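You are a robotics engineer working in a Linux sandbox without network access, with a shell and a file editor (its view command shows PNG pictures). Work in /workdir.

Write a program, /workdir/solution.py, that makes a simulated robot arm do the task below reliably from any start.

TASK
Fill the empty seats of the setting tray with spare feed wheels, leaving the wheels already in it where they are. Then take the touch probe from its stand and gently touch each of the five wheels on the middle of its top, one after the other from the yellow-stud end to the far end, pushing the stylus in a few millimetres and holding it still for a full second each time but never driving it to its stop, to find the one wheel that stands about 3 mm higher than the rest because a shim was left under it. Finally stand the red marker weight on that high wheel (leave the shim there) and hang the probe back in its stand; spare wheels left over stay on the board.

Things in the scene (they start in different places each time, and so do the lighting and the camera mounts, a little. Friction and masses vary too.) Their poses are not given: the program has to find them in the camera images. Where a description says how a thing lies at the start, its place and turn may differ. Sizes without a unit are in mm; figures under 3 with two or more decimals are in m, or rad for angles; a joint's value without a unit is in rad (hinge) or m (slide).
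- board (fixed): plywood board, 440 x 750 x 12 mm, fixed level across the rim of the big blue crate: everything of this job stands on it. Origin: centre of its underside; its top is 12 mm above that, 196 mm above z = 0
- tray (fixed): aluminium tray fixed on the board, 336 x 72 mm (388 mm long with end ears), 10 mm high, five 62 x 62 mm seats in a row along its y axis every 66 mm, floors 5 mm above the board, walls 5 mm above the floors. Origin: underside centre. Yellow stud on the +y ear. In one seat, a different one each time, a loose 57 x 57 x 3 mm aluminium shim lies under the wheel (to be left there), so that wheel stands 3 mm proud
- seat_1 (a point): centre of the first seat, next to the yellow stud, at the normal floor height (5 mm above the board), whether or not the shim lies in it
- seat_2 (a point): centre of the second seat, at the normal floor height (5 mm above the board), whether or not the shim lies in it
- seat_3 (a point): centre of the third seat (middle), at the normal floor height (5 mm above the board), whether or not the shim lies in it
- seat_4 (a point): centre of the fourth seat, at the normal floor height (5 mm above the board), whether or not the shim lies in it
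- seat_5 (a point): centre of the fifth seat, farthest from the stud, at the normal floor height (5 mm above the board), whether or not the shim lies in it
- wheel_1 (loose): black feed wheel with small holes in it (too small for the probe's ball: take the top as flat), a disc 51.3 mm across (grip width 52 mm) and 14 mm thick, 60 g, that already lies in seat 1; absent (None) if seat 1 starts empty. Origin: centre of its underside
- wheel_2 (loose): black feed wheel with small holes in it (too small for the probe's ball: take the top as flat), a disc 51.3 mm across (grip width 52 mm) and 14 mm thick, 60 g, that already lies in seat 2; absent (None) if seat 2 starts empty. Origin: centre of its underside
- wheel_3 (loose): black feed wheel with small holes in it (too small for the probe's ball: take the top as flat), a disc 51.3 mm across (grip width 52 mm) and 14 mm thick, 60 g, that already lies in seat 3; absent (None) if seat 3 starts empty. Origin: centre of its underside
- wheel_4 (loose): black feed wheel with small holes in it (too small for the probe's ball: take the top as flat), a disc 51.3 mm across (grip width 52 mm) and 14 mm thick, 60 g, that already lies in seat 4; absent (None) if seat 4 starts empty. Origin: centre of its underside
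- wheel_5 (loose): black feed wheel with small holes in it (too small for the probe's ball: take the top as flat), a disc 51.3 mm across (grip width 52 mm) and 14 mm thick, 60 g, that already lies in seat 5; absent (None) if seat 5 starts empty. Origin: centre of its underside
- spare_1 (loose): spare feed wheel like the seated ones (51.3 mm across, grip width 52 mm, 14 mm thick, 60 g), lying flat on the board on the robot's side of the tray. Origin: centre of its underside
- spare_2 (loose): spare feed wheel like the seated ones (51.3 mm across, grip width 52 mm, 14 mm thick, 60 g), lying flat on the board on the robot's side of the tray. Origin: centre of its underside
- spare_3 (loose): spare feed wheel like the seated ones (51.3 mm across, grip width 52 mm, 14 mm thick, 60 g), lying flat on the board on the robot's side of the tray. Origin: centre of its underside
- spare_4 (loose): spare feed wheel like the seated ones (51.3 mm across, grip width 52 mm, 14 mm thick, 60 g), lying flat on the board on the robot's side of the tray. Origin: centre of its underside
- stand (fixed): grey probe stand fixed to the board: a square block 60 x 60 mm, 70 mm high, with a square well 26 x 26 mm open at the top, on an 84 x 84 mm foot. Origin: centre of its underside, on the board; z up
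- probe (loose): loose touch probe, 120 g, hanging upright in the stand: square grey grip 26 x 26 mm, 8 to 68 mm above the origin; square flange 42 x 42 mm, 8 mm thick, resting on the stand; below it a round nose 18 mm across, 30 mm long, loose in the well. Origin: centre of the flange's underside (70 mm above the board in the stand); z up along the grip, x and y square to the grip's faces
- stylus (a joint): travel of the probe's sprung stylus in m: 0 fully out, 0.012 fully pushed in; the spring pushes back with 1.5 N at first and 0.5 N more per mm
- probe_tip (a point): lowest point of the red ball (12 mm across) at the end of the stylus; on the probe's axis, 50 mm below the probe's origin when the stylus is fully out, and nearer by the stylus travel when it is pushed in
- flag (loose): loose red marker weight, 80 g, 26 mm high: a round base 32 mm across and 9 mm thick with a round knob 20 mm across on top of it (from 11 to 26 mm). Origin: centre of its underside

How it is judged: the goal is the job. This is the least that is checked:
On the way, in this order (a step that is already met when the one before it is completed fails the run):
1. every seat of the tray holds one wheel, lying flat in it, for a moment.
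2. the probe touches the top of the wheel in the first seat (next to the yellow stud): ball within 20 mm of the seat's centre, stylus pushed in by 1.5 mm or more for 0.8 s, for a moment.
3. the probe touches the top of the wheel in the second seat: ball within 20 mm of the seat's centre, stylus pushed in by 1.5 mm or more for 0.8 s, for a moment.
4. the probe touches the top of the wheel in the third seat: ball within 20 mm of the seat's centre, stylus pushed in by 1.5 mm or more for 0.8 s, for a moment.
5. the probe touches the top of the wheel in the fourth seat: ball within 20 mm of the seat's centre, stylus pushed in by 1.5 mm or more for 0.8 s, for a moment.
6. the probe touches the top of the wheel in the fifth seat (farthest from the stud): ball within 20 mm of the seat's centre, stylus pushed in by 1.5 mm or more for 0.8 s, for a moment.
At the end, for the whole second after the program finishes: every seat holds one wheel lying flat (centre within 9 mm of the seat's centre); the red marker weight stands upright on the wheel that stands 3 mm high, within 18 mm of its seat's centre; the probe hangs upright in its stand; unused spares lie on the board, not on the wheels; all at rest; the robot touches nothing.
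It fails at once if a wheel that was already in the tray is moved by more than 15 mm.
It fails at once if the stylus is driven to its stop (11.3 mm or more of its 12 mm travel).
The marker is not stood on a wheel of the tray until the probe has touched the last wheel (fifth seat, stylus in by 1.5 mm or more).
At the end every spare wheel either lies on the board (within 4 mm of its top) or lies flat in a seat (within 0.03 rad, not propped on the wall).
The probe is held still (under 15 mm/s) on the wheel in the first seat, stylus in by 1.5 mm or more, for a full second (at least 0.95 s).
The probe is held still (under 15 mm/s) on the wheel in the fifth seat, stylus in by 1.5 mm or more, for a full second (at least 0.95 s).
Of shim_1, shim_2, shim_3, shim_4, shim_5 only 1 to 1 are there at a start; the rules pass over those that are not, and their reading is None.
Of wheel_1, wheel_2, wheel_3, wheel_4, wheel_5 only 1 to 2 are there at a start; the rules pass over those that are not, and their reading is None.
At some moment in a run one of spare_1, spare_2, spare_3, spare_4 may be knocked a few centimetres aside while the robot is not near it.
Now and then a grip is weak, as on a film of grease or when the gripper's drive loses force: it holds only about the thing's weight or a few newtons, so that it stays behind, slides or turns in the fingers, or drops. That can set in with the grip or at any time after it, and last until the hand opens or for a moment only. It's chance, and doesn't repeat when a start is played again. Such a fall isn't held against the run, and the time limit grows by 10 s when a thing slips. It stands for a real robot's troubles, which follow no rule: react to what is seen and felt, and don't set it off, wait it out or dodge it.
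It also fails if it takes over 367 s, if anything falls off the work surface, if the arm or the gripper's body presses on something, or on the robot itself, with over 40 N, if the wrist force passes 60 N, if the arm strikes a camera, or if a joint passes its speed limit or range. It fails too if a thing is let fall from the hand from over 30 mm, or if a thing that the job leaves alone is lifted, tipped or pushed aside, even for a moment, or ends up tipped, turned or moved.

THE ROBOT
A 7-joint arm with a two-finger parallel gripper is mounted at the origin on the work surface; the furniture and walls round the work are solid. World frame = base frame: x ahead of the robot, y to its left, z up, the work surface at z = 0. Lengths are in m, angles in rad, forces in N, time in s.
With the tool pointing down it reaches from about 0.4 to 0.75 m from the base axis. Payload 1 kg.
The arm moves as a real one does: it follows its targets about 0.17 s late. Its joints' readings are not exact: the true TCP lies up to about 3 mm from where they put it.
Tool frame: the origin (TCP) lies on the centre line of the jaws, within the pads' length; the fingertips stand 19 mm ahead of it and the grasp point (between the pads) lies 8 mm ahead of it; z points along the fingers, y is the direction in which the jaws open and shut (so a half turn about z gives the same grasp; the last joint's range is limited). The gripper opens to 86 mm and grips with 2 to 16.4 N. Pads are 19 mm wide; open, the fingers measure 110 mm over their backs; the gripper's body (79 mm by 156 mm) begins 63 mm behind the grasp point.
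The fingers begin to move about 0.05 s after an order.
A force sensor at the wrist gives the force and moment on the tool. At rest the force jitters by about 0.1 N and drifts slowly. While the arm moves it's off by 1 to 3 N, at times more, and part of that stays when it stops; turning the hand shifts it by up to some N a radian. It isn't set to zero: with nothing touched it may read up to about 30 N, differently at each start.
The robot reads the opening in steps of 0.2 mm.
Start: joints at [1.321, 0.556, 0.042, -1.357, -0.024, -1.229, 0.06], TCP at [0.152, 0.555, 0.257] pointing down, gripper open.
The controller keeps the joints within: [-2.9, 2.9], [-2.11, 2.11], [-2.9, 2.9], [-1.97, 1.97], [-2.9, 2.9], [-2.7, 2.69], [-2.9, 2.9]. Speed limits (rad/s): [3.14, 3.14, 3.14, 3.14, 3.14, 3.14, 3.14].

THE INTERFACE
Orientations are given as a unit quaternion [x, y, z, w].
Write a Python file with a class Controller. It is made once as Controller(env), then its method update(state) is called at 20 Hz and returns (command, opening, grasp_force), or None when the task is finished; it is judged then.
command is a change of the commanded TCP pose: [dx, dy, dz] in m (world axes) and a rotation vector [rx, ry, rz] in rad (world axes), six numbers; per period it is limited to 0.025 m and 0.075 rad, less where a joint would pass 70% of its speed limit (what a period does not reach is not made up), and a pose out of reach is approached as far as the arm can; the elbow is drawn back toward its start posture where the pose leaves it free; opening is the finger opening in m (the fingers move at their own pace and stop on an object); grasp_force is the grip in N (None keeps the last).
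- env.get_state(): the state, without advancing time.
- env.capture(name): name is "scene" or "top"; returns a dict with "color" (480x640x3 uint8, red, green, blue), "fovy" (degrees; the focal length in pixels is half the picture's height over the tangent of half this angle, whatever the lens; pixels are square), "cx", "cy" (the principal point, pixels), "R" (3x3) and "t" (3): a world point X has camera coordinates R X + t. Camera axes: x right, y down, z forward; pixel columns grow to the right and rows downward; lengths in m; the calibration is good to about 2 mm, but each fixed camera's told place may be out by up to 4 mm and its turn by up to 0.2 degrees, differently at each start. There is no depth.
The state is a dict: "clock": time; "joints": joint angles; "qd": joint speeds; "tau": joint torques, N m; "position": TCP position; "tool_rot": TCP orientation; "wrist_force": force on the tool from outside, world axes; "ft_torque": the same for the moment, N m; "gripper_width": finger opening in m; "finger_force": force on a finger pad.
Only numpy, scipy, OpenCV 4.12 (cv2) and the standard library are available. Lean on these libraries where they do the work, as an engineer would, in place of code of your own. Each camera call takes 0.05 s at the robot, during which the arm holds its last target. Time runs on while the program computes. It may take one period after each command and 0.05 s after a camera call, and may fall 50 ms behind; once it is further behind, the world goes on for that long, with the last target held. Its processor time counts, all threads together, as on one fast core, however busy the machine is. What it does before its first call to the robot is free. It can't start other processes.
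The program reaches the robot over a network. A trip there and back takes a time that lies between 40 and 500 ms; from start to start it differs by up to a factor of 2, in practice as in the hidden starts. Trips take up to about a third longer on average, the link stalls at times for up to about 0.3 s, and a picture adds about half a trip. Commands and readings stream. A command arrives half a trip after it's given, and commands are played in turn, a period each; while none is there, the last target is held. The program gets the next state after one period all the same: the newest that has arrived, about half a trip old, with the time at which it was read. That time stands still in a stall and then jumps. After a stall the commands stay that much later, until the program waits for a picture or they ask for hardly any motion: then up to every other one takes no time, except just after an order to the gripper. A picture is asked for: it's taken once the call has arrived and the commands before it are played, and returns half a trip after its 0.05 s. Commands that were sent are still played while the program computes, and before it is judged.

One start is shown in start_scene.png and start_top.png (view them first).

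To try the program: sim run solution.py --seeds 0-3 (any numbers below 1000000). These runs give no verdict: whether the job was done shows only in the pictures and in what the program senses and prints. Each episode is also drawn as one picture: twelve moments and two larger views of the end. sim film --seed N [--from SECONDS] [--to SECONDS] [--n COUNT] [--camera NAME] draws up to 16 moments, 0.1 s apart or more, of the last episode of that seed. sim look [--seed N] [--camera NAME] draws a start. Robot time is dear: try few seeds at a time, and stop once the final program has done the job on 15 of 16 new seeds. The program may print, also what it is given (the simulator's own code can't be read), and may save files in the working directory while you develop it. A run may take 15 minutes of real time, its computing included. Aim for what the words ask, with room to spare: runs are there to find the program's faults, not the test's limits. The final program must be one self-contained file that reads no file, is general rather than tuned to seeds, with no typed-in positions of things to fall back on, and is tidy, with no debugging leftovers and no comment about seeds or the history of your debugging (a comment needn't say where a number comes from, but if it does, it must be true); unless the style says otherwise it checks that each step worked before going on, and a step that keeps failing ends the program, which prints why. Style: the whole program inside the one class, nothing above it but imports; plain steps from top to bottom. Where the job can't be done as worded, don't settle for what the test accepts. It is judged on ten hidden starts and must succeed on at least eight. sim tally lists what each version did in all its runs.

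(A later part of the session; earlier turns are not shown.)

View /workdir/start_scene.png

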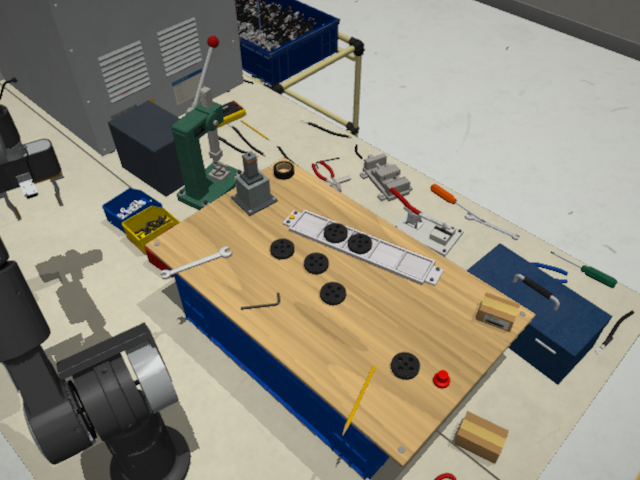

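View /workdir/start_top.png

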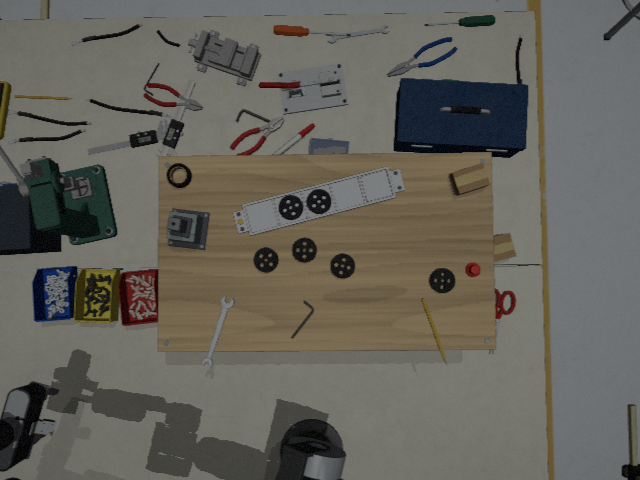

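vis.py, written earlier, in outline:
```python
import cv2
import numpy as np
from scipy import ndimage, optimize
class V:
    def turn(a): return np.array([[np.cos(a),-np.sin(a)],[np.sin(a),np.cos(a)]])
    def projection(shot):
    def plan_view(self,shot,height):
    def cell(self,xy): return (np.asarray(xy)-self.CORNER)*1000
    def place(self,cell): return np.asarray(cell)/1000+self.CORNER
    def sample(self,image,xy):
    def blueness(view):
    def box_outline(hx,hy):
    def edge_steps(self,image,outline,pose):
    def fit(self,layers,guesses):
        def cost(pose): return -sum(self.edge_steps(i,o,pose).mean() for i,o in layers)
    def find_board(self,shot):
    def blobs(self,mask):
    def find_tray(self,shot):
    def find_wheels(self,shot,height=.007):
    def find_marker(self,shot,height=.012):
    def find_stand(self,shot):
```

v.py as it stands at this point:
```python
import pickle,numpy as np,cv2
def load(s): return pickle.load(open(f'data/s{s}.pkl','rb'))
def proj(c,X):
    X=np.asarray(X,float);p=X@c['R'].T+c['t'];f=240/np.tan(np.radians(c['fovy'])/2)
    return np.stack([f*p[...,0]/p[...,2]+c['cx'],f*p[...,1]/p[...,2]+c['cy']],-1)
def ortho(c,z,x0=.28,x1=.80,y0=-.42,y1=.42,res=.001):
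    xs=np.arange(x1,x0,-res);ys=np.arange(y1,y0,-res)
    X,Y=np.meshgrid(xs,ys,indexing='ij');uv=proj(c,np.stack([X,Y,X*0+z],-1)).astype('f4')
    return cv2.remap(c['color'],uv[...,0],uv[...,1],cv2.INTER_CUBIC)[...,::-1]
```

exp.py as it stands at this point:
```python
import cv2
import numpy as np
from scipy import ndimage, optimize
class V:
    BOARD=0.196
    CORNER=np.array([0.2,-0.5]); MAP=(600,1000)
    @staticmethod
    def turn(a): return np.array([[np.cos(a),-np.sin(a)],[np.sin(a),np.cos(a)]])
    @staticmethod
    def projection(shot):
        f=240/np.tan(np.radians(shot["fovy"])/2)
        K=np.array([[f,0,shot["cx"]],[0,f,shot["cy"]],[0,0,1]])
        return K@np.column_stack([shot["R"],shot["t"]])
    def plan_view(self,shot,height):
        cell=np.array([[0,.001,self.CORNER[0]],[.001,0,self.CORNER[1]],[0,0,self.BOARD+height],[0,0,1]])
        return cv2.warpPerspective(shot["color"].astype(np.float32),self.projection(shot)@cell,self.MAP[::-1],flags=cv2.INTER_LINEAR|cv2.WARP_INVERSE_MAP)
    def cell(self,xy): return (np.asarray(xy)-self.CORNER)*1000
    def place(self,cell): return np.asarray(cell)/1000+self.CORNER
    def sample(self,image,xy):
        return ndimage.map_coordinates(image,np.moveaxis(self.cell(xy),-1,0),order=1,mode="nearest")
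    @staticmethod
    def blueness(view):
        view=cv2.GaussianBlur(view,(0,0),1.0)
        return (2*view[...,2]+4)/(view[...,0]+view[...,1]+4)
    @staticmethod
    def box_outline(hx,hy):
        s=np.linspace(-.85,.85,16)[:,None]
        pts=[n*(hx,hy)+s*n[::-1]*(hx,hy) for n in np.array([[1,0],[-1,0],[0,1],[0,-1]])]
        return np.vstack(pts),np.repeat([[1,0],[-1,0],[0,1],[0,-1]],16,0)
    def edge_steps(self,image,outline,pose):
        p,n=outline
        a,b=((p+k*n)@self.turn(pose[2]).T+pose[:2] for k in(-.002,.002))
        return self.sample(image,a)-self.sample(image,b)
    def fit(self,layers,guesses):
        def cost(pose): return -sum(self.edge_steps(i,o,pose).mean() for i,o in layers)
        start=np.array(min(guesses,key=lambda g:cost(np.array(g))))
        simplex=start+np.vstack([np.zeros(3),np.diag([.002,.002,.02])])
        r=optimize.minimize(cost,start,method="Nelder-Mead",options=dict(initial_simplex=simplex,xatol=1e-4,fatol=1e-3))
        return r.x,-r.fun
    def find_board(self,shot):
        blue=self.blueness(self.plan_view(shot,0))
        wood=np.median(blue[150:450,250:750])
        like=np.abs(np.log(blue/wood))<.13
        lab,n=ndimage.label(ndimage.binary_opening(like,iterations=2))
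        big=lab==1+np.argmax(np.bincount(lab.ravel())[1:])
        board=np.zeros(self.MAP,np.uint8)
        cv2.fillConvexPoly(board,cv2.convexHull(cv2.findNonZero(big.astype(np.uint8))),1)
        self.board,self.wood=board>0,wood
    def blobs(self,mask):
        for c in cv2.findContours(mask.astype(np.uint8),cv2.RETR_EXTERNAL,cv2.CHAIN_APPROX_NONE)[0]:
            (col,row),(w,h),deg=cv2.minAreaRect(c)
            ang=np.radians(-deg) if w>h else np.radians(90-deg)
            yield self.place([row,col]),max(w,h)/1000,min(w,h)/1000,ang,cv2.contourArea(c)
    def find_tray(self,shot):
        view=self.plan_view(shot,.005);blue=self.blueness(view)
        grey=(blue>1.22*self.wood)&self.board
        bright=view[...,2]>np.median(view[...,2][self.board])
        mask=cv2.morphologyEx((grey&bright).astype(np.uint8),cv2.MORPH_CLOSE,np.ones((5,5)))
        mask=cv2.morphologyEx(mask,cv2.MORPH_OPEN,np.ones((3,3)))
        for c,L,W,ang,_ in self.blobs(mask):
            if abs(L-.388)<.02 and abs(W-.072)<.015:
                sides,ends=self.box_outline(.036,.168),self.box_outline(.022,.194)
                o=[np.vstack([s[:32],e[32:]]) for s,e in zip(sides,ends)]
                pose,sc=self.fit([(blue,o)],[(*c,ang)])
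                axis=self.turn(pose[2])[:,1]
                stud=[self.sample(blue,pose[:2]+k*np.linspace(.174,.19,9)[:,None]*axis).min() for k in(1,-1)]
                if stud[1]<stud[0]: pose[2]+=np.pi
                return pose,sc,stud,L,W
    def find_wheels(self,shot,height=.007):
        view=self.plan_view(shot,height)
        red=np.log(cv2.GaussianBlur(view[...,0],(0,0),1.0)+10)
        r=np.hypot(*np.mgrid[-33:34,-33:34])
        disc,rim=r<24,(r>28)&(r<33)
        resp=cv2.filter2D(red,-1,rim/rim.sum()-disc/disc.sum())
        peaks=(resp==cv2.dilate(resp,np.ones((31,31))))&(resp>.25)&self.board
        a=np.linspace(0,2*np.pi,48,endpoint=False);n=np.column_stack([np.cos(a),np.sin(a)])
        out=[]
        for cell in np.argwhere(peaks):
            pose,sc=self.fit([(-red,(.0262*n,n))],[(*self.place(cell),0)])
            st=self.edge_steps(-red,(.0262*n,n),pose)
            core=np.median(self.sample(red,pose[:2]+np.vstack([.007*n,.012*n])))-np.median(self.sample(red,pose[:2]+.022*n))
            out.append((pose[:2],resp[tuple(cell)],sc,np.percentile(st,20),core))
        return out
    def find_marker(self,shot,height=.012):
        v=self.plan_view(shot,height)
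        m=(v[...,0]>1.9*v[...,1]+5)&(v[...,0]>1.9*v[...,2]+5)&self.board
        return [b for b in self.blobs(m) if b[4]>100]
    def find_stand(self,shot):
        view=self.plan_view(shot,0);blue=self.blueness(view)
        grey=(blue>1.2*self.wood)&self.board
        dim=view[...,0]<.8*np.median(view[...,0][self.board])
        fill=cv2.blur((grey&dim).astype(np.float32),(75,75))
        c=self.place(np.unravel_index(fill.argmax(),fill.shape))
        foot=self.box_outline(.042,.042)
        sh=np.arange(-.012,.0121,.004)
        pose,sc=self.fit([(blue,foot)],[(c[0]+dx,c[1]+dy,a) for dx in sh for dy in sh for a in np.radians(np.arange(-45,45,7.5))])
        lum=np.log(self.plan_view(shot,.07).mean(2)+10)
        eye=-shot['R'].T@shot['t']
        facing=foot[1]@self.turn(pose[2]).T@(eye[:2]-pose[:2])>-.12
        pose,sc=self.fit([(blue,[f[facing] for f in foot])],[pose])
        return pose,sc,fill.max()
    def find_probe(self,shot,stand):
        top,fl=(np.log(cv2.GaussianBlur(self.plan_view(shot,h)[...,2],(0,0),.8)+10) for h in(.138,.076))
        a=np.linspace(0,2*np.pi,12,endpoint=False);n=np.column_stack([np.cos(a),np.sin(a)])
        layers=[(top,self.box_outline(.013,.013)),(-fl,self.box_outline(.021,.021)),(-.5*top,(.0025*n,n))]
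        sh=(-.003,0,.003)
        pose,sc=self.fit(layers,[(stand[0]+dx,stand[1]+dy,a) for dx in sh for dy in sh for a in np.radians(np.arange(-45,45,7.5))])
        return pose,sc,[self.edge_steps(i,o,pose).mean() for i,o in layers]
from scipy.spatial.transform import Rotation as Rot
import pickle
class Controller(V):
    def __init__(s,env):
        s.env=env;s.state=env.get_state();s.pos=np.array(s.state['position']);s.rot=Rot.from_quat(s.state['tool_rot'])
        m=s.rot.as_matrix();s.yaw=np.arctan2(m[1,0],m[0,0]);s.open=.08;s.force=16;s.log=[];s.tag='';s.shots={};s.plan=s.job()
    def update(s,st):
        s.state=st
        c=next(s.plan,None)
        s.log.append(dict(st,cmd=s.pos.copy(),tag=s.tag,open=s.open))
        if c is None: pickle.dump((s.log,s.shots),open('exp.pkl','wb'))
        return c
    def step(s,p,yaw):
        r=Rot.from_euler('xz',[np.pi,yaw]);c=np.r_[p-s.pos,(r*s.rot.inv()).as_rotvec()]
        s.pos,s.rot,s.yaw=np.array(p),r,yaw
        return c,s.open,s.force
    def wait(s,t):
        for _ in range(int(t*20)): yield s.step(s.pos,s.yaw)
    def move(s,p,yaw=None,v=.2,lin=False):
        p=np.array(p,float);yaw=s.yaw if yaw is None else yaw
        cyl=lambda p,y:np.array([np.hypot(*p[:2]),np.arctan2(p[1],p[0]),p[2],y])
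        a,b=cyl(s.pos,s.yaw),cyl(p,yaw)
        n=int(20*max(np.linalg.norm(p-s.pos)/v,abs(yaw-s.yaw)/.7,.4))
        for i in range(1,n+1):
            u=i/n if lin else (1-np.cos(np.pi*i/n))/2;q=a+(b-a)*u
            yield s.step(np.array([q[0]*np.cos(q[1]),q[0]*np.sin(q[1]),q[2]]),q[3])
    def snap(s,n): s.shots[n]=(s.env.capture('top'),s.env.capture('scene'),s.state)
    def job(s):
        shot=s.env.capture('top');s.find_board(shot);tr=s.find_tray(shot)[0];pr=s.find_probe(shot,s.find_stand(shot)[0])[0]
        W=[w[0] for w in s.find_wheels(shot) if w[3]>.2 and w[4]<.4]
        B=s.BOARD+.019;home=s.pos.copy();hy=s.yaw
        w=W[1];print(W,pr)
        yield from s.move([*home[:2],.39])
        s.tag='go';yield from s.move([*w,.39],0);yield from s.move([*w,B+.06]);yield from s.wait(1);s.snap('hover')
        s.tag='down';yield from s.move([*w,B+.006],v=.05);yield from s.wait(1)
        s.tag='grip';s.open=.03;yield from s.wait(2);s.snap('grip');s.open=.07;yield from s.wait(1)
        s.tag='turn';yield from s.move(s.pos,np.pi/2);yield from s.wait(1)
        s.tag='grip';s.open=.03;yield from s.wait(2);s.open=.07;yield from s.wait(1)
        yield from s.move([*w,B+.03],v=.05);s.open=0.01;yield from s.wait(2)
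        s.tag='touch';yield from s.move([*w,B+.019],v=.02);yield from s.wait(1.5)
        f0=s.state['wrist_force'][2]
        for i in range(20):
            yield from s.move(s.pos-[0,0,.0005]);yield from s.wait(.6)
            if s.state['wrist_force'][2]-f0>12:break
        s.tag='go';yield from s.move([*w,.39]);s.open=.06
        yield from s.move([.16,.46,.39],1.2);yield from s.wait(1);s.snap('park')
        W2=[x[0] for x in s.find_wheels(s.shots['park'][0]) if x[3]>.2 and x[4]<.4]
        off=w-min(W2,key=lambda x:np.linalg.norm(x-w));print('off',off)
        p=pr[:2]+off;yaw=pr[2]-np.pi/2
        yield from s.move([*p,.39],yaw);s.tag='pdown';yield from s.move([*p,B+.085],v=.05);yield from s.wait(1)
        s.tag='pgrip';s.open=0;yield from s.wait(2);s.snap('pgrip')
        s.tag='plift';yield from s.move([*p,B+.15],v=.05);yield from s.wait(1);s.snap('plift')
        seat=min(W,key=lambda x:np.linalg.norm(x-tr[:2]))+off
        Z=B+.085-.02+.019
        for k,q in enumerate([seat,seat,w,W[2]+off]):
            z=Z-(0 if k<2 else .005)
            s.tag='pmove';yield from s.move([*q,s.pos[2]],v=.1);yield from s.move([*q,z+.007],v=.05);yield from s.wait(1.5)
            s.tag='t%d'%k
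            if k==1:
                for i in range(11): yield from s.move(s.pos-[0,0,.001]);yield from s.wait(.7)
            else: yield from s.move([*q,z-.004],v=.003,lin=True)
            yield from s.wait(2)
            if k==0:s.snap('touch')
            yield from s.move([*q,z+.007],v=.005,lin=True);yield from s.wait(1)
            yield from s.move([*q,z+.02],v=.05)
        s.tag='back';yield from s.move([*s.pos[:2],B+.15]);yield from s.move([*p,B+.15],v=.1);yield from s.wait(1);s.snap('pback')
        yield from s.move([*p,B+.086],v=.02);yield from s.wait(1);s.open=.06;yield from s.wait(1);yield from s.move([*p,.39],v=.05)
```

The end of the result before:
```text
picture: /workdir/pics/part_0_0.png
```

```bash
cd /workdir; sim film --seed 0 --from 36 --to 45 --n 16
```

View /workdir/pics/part_0_0.png

```text
picture: /workdir/pics/part_1_0.png
```

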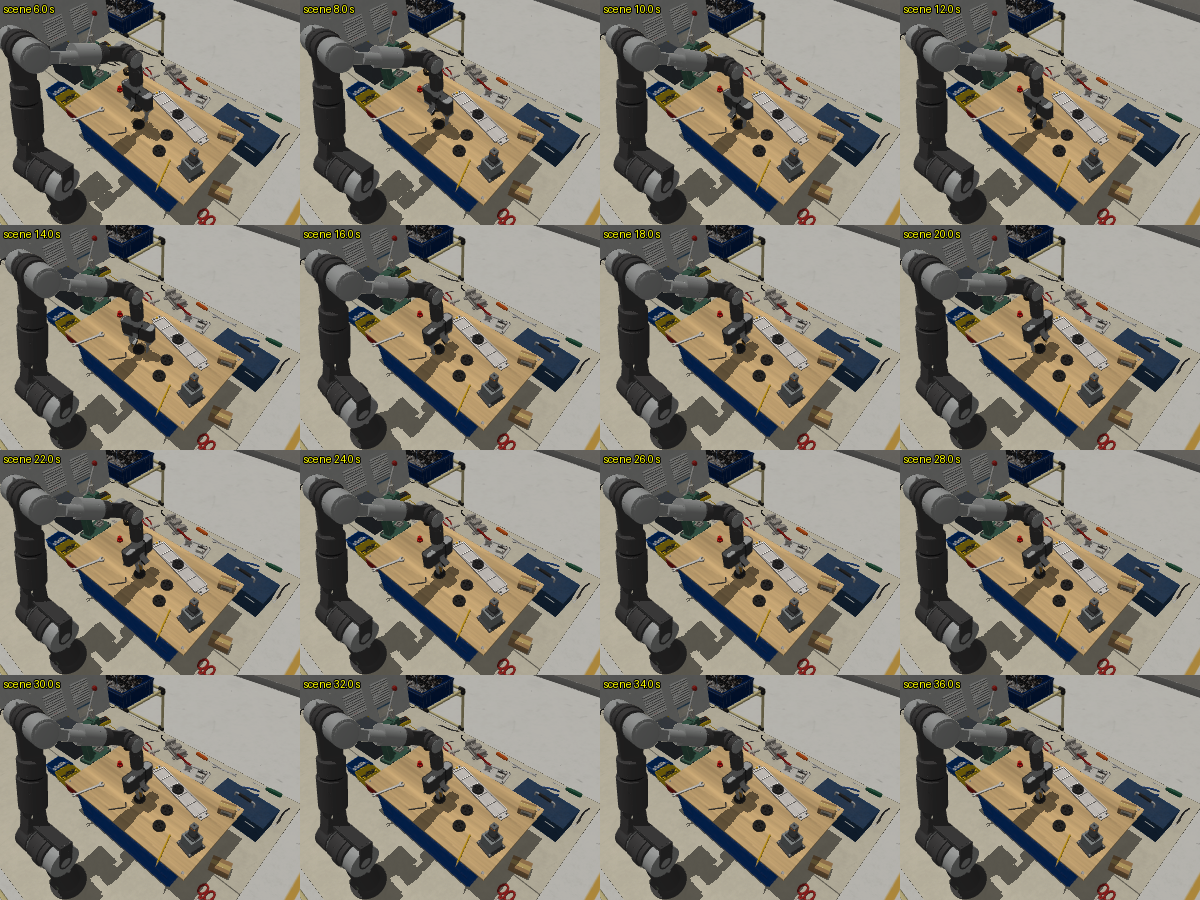

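```bash
cd /workdir; sed -i "s/if c is None: pickle.dump/if c is None or len(s.log)%200==0: pickle.dump/; s/print('off',off)/print('off',off);off=off*(np.linalg.norm(off)<.012)/" exp.py; sim run exp.py --seeds 3
cat > plot.py <<'E'
import pickle,sys,numpy as np,cv2
def plot(f,t0,t1,out='m.png'):
    L=pickle.load(open(f,'rb'))[0];L=[l for l in L if t0<=l['clock']<=t1]
    g=lambda k:np.array([l[k] for l in L],float);t=g('clock')
    P=[('z mm',np.c_[g('position')[:,2],g('cmd')[:,2]]*1e3),('pos-cmd',np.clip((g('position')-g('cmd'))*1e3,-4,4)),('F',g('wrist_force')-g('wrist_force')[0]),('Fz',g('wrist_force')[:,2:]),('T',g('ft_torque')-g('ft_torque')[0]),('w',g('gripper_width')[:,None]*1e3),('ff',g('finger_force')[:,None])]
    im=np.full((200*len(P),1800,3),255,'u1');X=70+(t-t[0])/(t[-1]-t[0])*1720
    for i,(n,d) in enumerate(P):
        lo,hi=d.min(),d.max()+1e-6
        for v in np.linspace(lo,hi,5):
            y=int(200*i+190-(v-lo)/(hi-lo)*175);cv2.line(im,(70,y),(1800,y),(220,)*3);cv2.putText(im,'%.2f'%v,(0,y),0,.45,0)
        for c,col in zip(d.T,[(0,0,255),(0,160,0),(255,0,0)]):
            cv2.polylines(im,[np.c_[X,200*i+190-(c-lo)/(hi-lo)*175].astype('i4')],False,col,1,cv2.LINE_AA)
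        cv2.putText(im,n,(80,200*i+30),0,.6,0)
    for j,l in enumerate(L):
        if j==0 or l['tag']!=L[j-1]['tag']: cv2.line(im,(int(X[j]),0),(int(X[j]),9999),(180,)*3);cv2.putText(im,'%s %.0f'%(l['tag'],t[j]),(int(X[j]),12+12*(j%3)),0,.4,0)
    cv2.imwrite(out,im)
if __name__=='__main__': plot(sys.argv[1],float(sys.argv[2]),float(sys.argv[3]),*sys.argv[4:])
E
python3 plot.py exp.pkl 0 48; python3 plot.py exp.pkl 58 125 m2.png
```

View /workdir/m.png

View /workdir/m2.png

```text
seed 3: ran (135.12 s, 0.99 s of it while the program computed)
  peaks (forces smoothed over 0.04 s; joint_speed as a share of its limit): {'wrist_N': 12.62, 'joint_speed': 0.33}
  printed:
    [array([ 0.44762619, -0.19119899]), array([0.47001511, 0.14883001]), array([0.50375136, 0.07242099]), array([ 0.50998041, -0.12700499]), array([0.59218032, 0.06817223]), array([ 0.59900946, -0.06395096])] [ 0.39753415 -0.3528104   0.15670705]
    off [ 0.00681724 -0.01713275]
seed 3 drawn, picture: /workdir/pics/film_20_3.png
1 run
```

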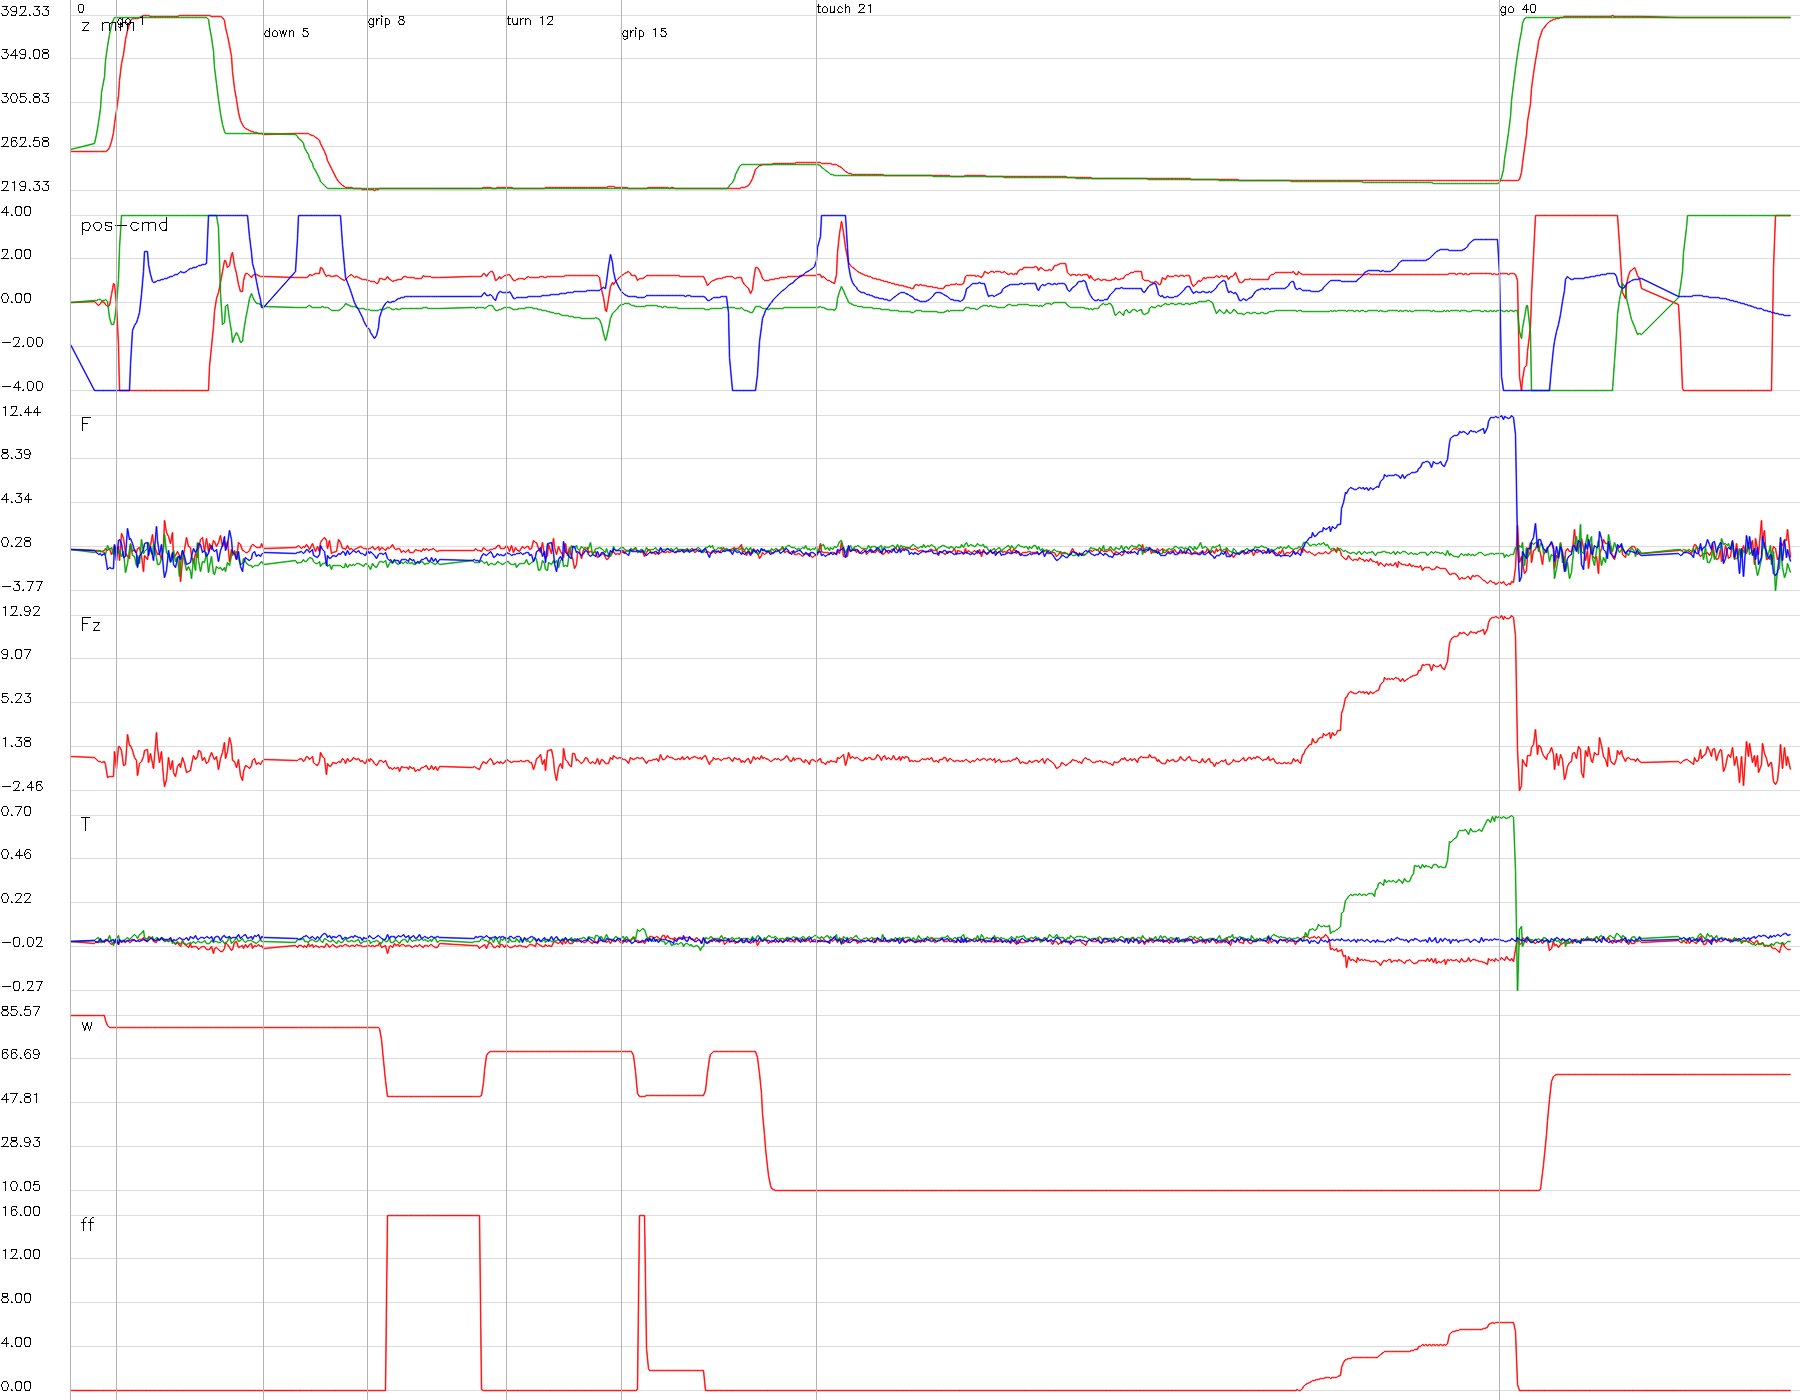

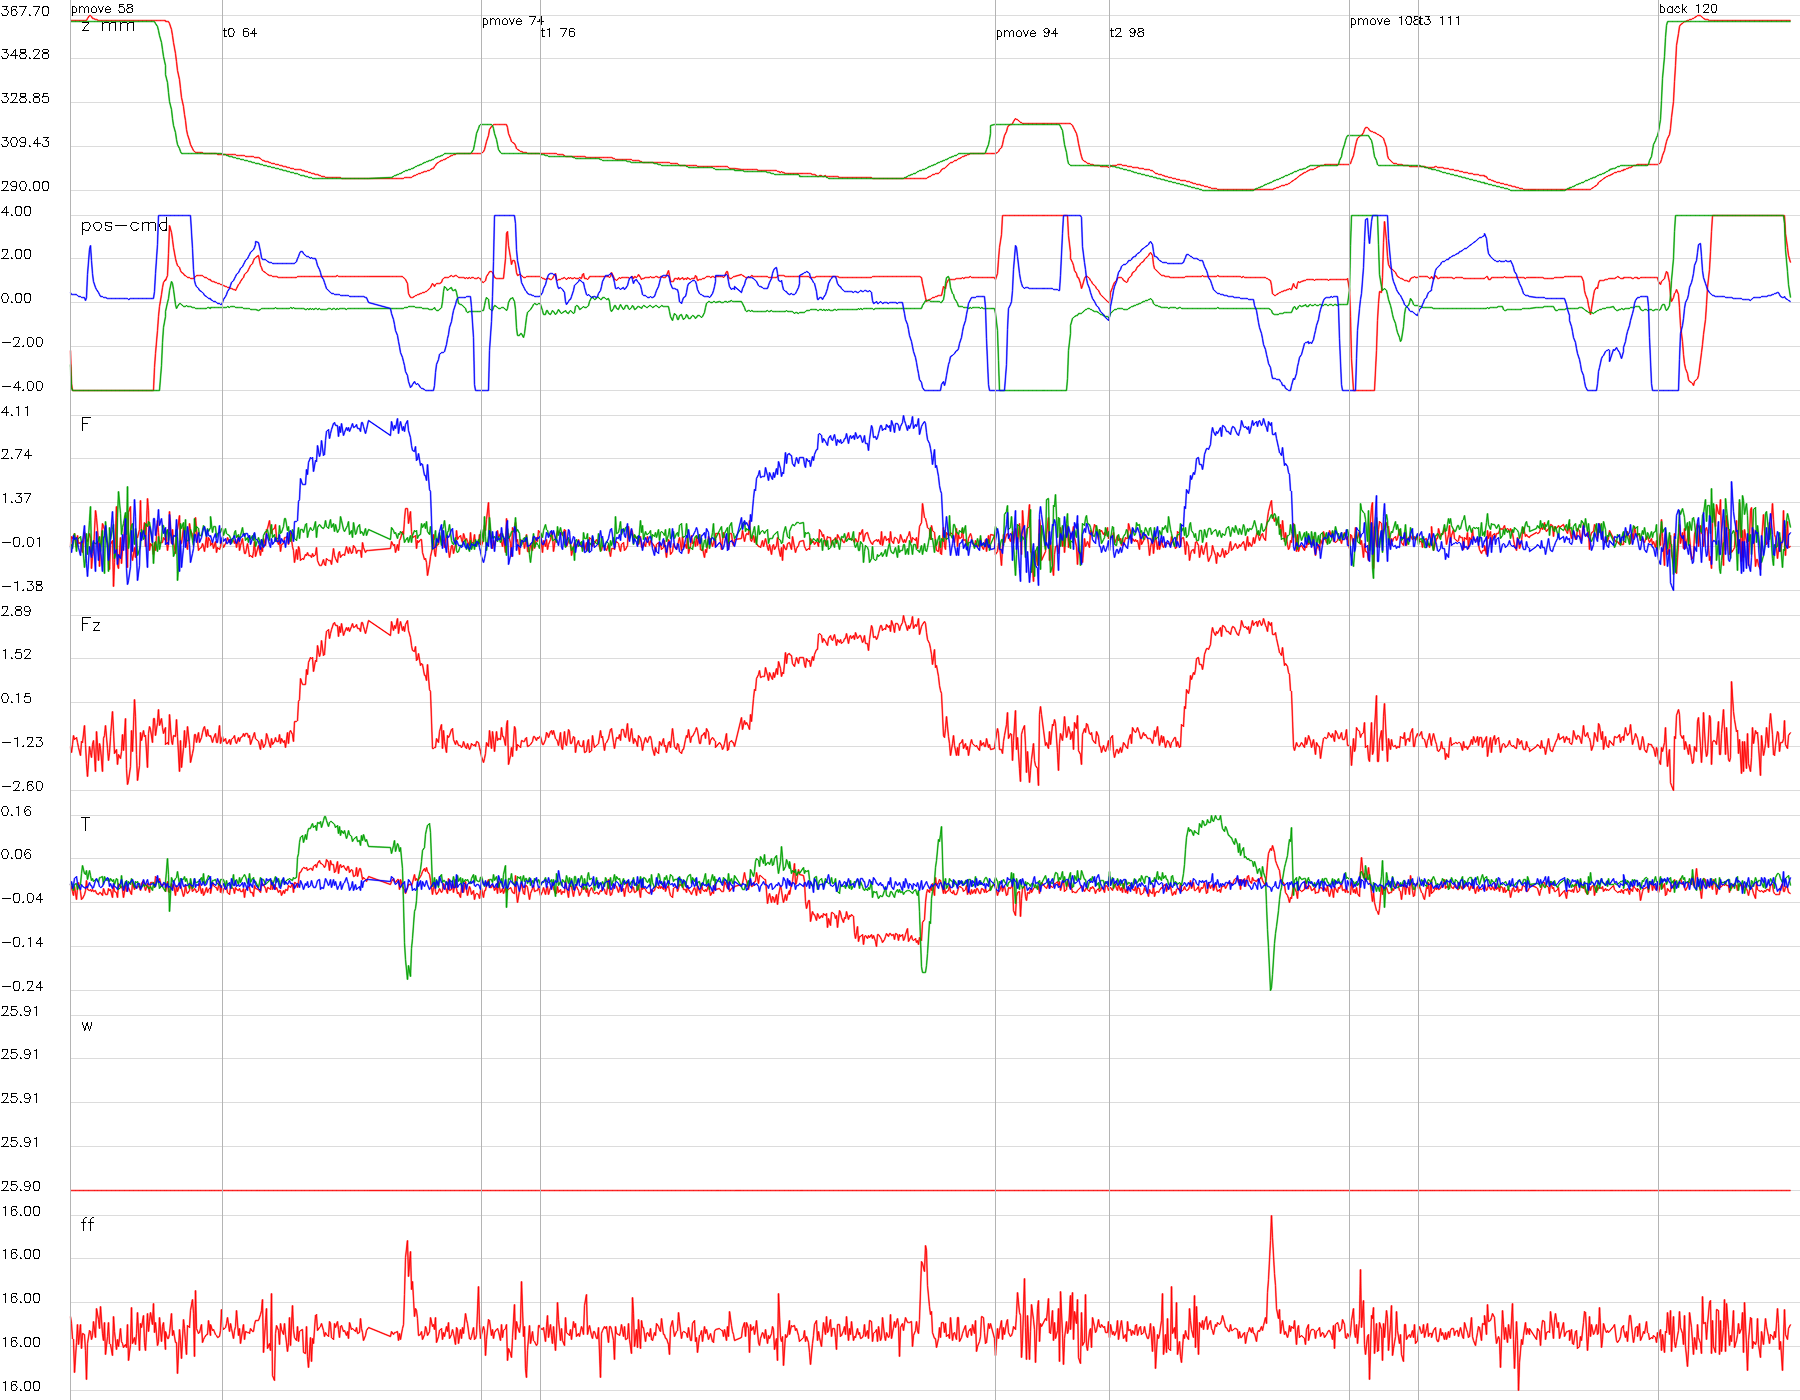

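```bash
cd /workdir; sim film --seed 3 --from 39.8 --to 42.8 --n 16;  sim film --seed 0 --from 39.8 --to 42 --n 16; python3 -c "
import pickle,cv2,numpy as np
from vis import V
L,S=pickle.load(open('exp.pkl','rb'))
v=V();v.find_board(S['park'][0]);print([x[0] for x in v.find_wheels(S['park'][0]) if x[3]>.2 and x[4]<.4])
k=['hover','grip','park','pgrip','plift','touch']
ims=[S[n][1]['color'][...,::-1] for n in k]
cv2.imwrite('m.png',np.vstack([np.hstack(ims[:3]),np.hstack(ims[3:])]))
for l in L:
  if 39.9<l['clock']<41.6: print(round(l['clock'],2),((l['position']-[.47,.14883,.229])*1e3).round(1),l['wrist_force'].round(1),l['gripper_width'])
"
```

View /workdir/m.png

```text
picture: /workdir/pics/part_2_3.png
picture: /workdir/pics/part_3_0.png
[array([ 0.44757679, -0.19114236]), array([0.46319786, 0.16596276]), array([0.49417757, 0.10530306]), array([ 0.50999463, -0.12700493]), array([0.59204941, 0.06820016]), array([ 0.599018  , -0.06398559])]
39.92 [ 1.3 -0.4 -0.6] [ 0.  -0.3 12.9] 0.010048
39.98 [ 1.3 -0.4 -0.6] [ 0.2 -0.3 12.5] 0.010048
40.02 [ 1.3 -0.4 -0.6] [ 0.  -0.7 12.8] 0.010048
40.08 [ 1.3 -0.4 -0.6] [-0.1 -0.4 12.6] 0.010048
40.12 [ 1.3 -0.4 -0.6] [ 0.  -0.6 12.6] 0.010048
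40.17 [ 1.3 -0.4 -0.6] [-0.  -0.4 12.7] 0.010048
40.22 [ 1.3 -0.4 -0.6] [ 0.2 -0.4 12.8] 0.010048
40.27 [ 1.3 -0.4 -0.6] [ 0.1 -0.4 12.7] 0.010048
40.32 [ 1.3 -0.4 -0.6] [ 1.5  0.2 11.1] 0.010048
40.38 [ 1.  -0.4 -0.5] [5.4 0.1 1.1] 0.010048
40.42 [-3.4 -1.3  0.7] [ 2.   0.5 -2.5] 0.010048
40.48 [-4.8 -1.6  7.5] [ 2.6  0.3 -2.1] 0.010048
40.52 [-3.5 -1.2 16.8] [2.  0.7 0.2] 0.010048
40.58 [-2.9 -0.7 31.6] [ 1.  -1.4 -0.1] 0.010048
40.62 [-2.9 -0.1 45.4] [ 1.3  0.2 -0.4] 0.010048
40.67 [-2.4  0.4 57.8] [ 2.6 -0.7  0.5] 0.010048
40.73 [-1.9  0.9 75.6] [ 3.9 -0.1  0.6] 0.010048
40.77 [-1.4  1.1 90.8] [2.  0.7 1.2] 0.010048
40.83 [ -1.    1.2 105.1] [3.1 0.6 1.5] 0.010048
40.88 [ -0.7   1.4 118.1] [3.2 0.7 2.9] 0.010048
40.92 [ -0.5   1.4 129.3] [3.8 0.7 0.7] 0.010048
40.97 [ -0.4   1.4 137. ] [ 3.5 -0.1  1.4] 0.010048
41.01 [ -0.3   1.4 142.8] [2.9 0.6 1.4] 0.010204999999999999
41.08 [ -0.6   1.3 148.7] [1.9 0.6 0.7] 0.017426999999999998
41.1 [ -0.7   1.4 150.1] [ 2.7 -0.3  0.5] 0.021195
41.17 [ -1.    2.6 153.9] [ 3.3 -0.1  0.2] 0.034069
41.21 [ -1.    3.3 155.2] [3.3 0.2 0.7] 0.040035
41.26 [ -1.4   4.7 156.7] [ 3.6 -1.   0.8] 0.049141
41.32 [ -2.8   8.8 158. ] [ 3.8 -0.4  1.2] 0.056677
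41.38 [ -5.1  15.8 158.9] [ 3.2 -0.6  0.7] 0.059032
41.42 [ -7.1  21.4 159.2] [ 1.5 -2.7 -0.6] 0.05966
41.48 [-10.   29.8 159.7] [ 2.6 -1.7  0.7] 0.059816999999999995
41.52 [-12.5  36.5 160. ] [ 2.4 -0.6 -0.3] 0.059974
41.57 [-16.1  45.7 160.5] [3.8 0.7 0.7] 0.059974
```

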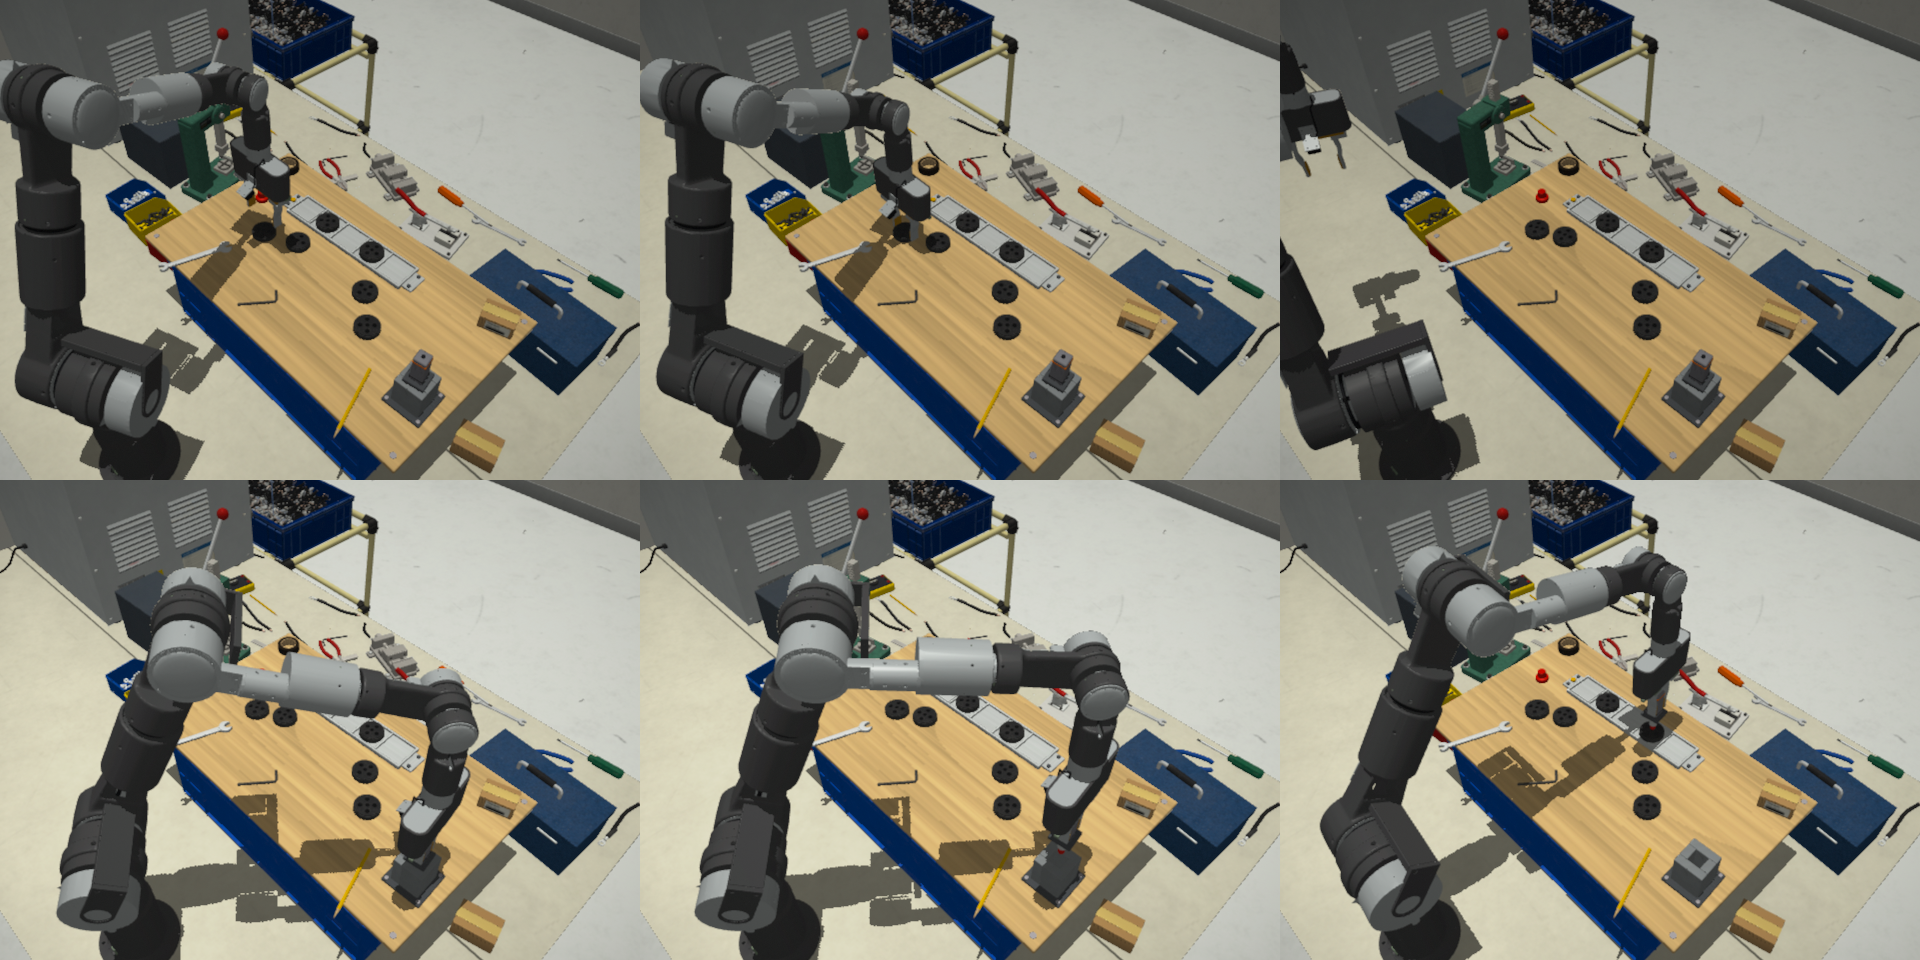

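```bash
cd /workdir; python3 -c "
import pickle,cv2,numpy as np
from v import proj
from scipy.spatial.transform import Rotation as R
L,S=pickle.load(open('exp.pkl','rb'))
ims=[]
for n,c in [('hover',1),('grip',1),('park',1),('pgrip',1),('plift',1),('touch',1),('park',0),('grip',0)]:
    sh=S[n][c];st=S[n][2];p=st['position'];M=R.from_quat(st['tool_rot']).as_matrix()
    u=proj(sh,p+[0,0,.02]);k=4
    A=np.array([[k,0,240-k*u[0]],[0,k,260-k*u[1]]]);im=cv2.warpAffine(sh['color'][...,::-1].copy(),A,(480,520),flags=cv2.INTER_CUBIC)
    im=cv2.convertScaleAbs(im,alpha=1.4)
    f=lambda q:tuple((A@np.r_[proj(sh,p+M@q),1]).astype(int).tolist())
    b=[np.array([sx*.0395,sy*.078,-.055]) for sx,sy in((1,1),(1,-1),(-1,-1),(-1,1))]
    for i in range(4): cv2.line(im,f(b[i]),f(b[i-1]),(0,255,0))
    cv2.line(im,f(np.array([0,0,-.055])),f(np.array([.1,0,-.055])),(0,0,255));cv2.circle(im,f(np.array([0,0,.019])),2,(255,255,0))
    ims.append(im)
cv2.imwrite('m.png',np.vstack([np.hstack(ims[:4]),np.hstack(ims[4:])]))
print([ (l['tag'],l['joints'].round(2)) for l in L[::300]])
"; python3 plot.py exp.pkl 46 60 m2.png
```

View /workdir/m.png

```text
[('', array([ 1.32,  0.56,  0.04, -1.36, -0.02, -1.23,  0.06])), ('grip', array([ 0.33,  0.43,  0.03, -1.69, -0.02, -1.02, -1.2 ])), ('touch', array([ 0.39,  0.44, -0.05, -1.65,  0.02, -1.05, -1.24])), ('go', array([-0.17,  0.49, -0.36, -1.14,  0.16, -1.53,  0.51])), ('t0', array([-0.12,  0.58,  0.1 , -1.17, -0.06, -1.4 ,  1.39])), ('t1', array([-0.12,  0.58,  0.09, -1.17, -0.05, -1.39,  1.38])), ('pmove', array([ 0.15,  0.43,  0.07, -1.38, -0.03, -1.34,  1.63])), ('t3', array([ 0.21,  0.41, -0.03, -1.48,  0.01, -1.26,  1.59])), ('back', array([-0.67,  0.42, -0.01, -1.27,  0.  , -1.45,  0.73]))]
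```

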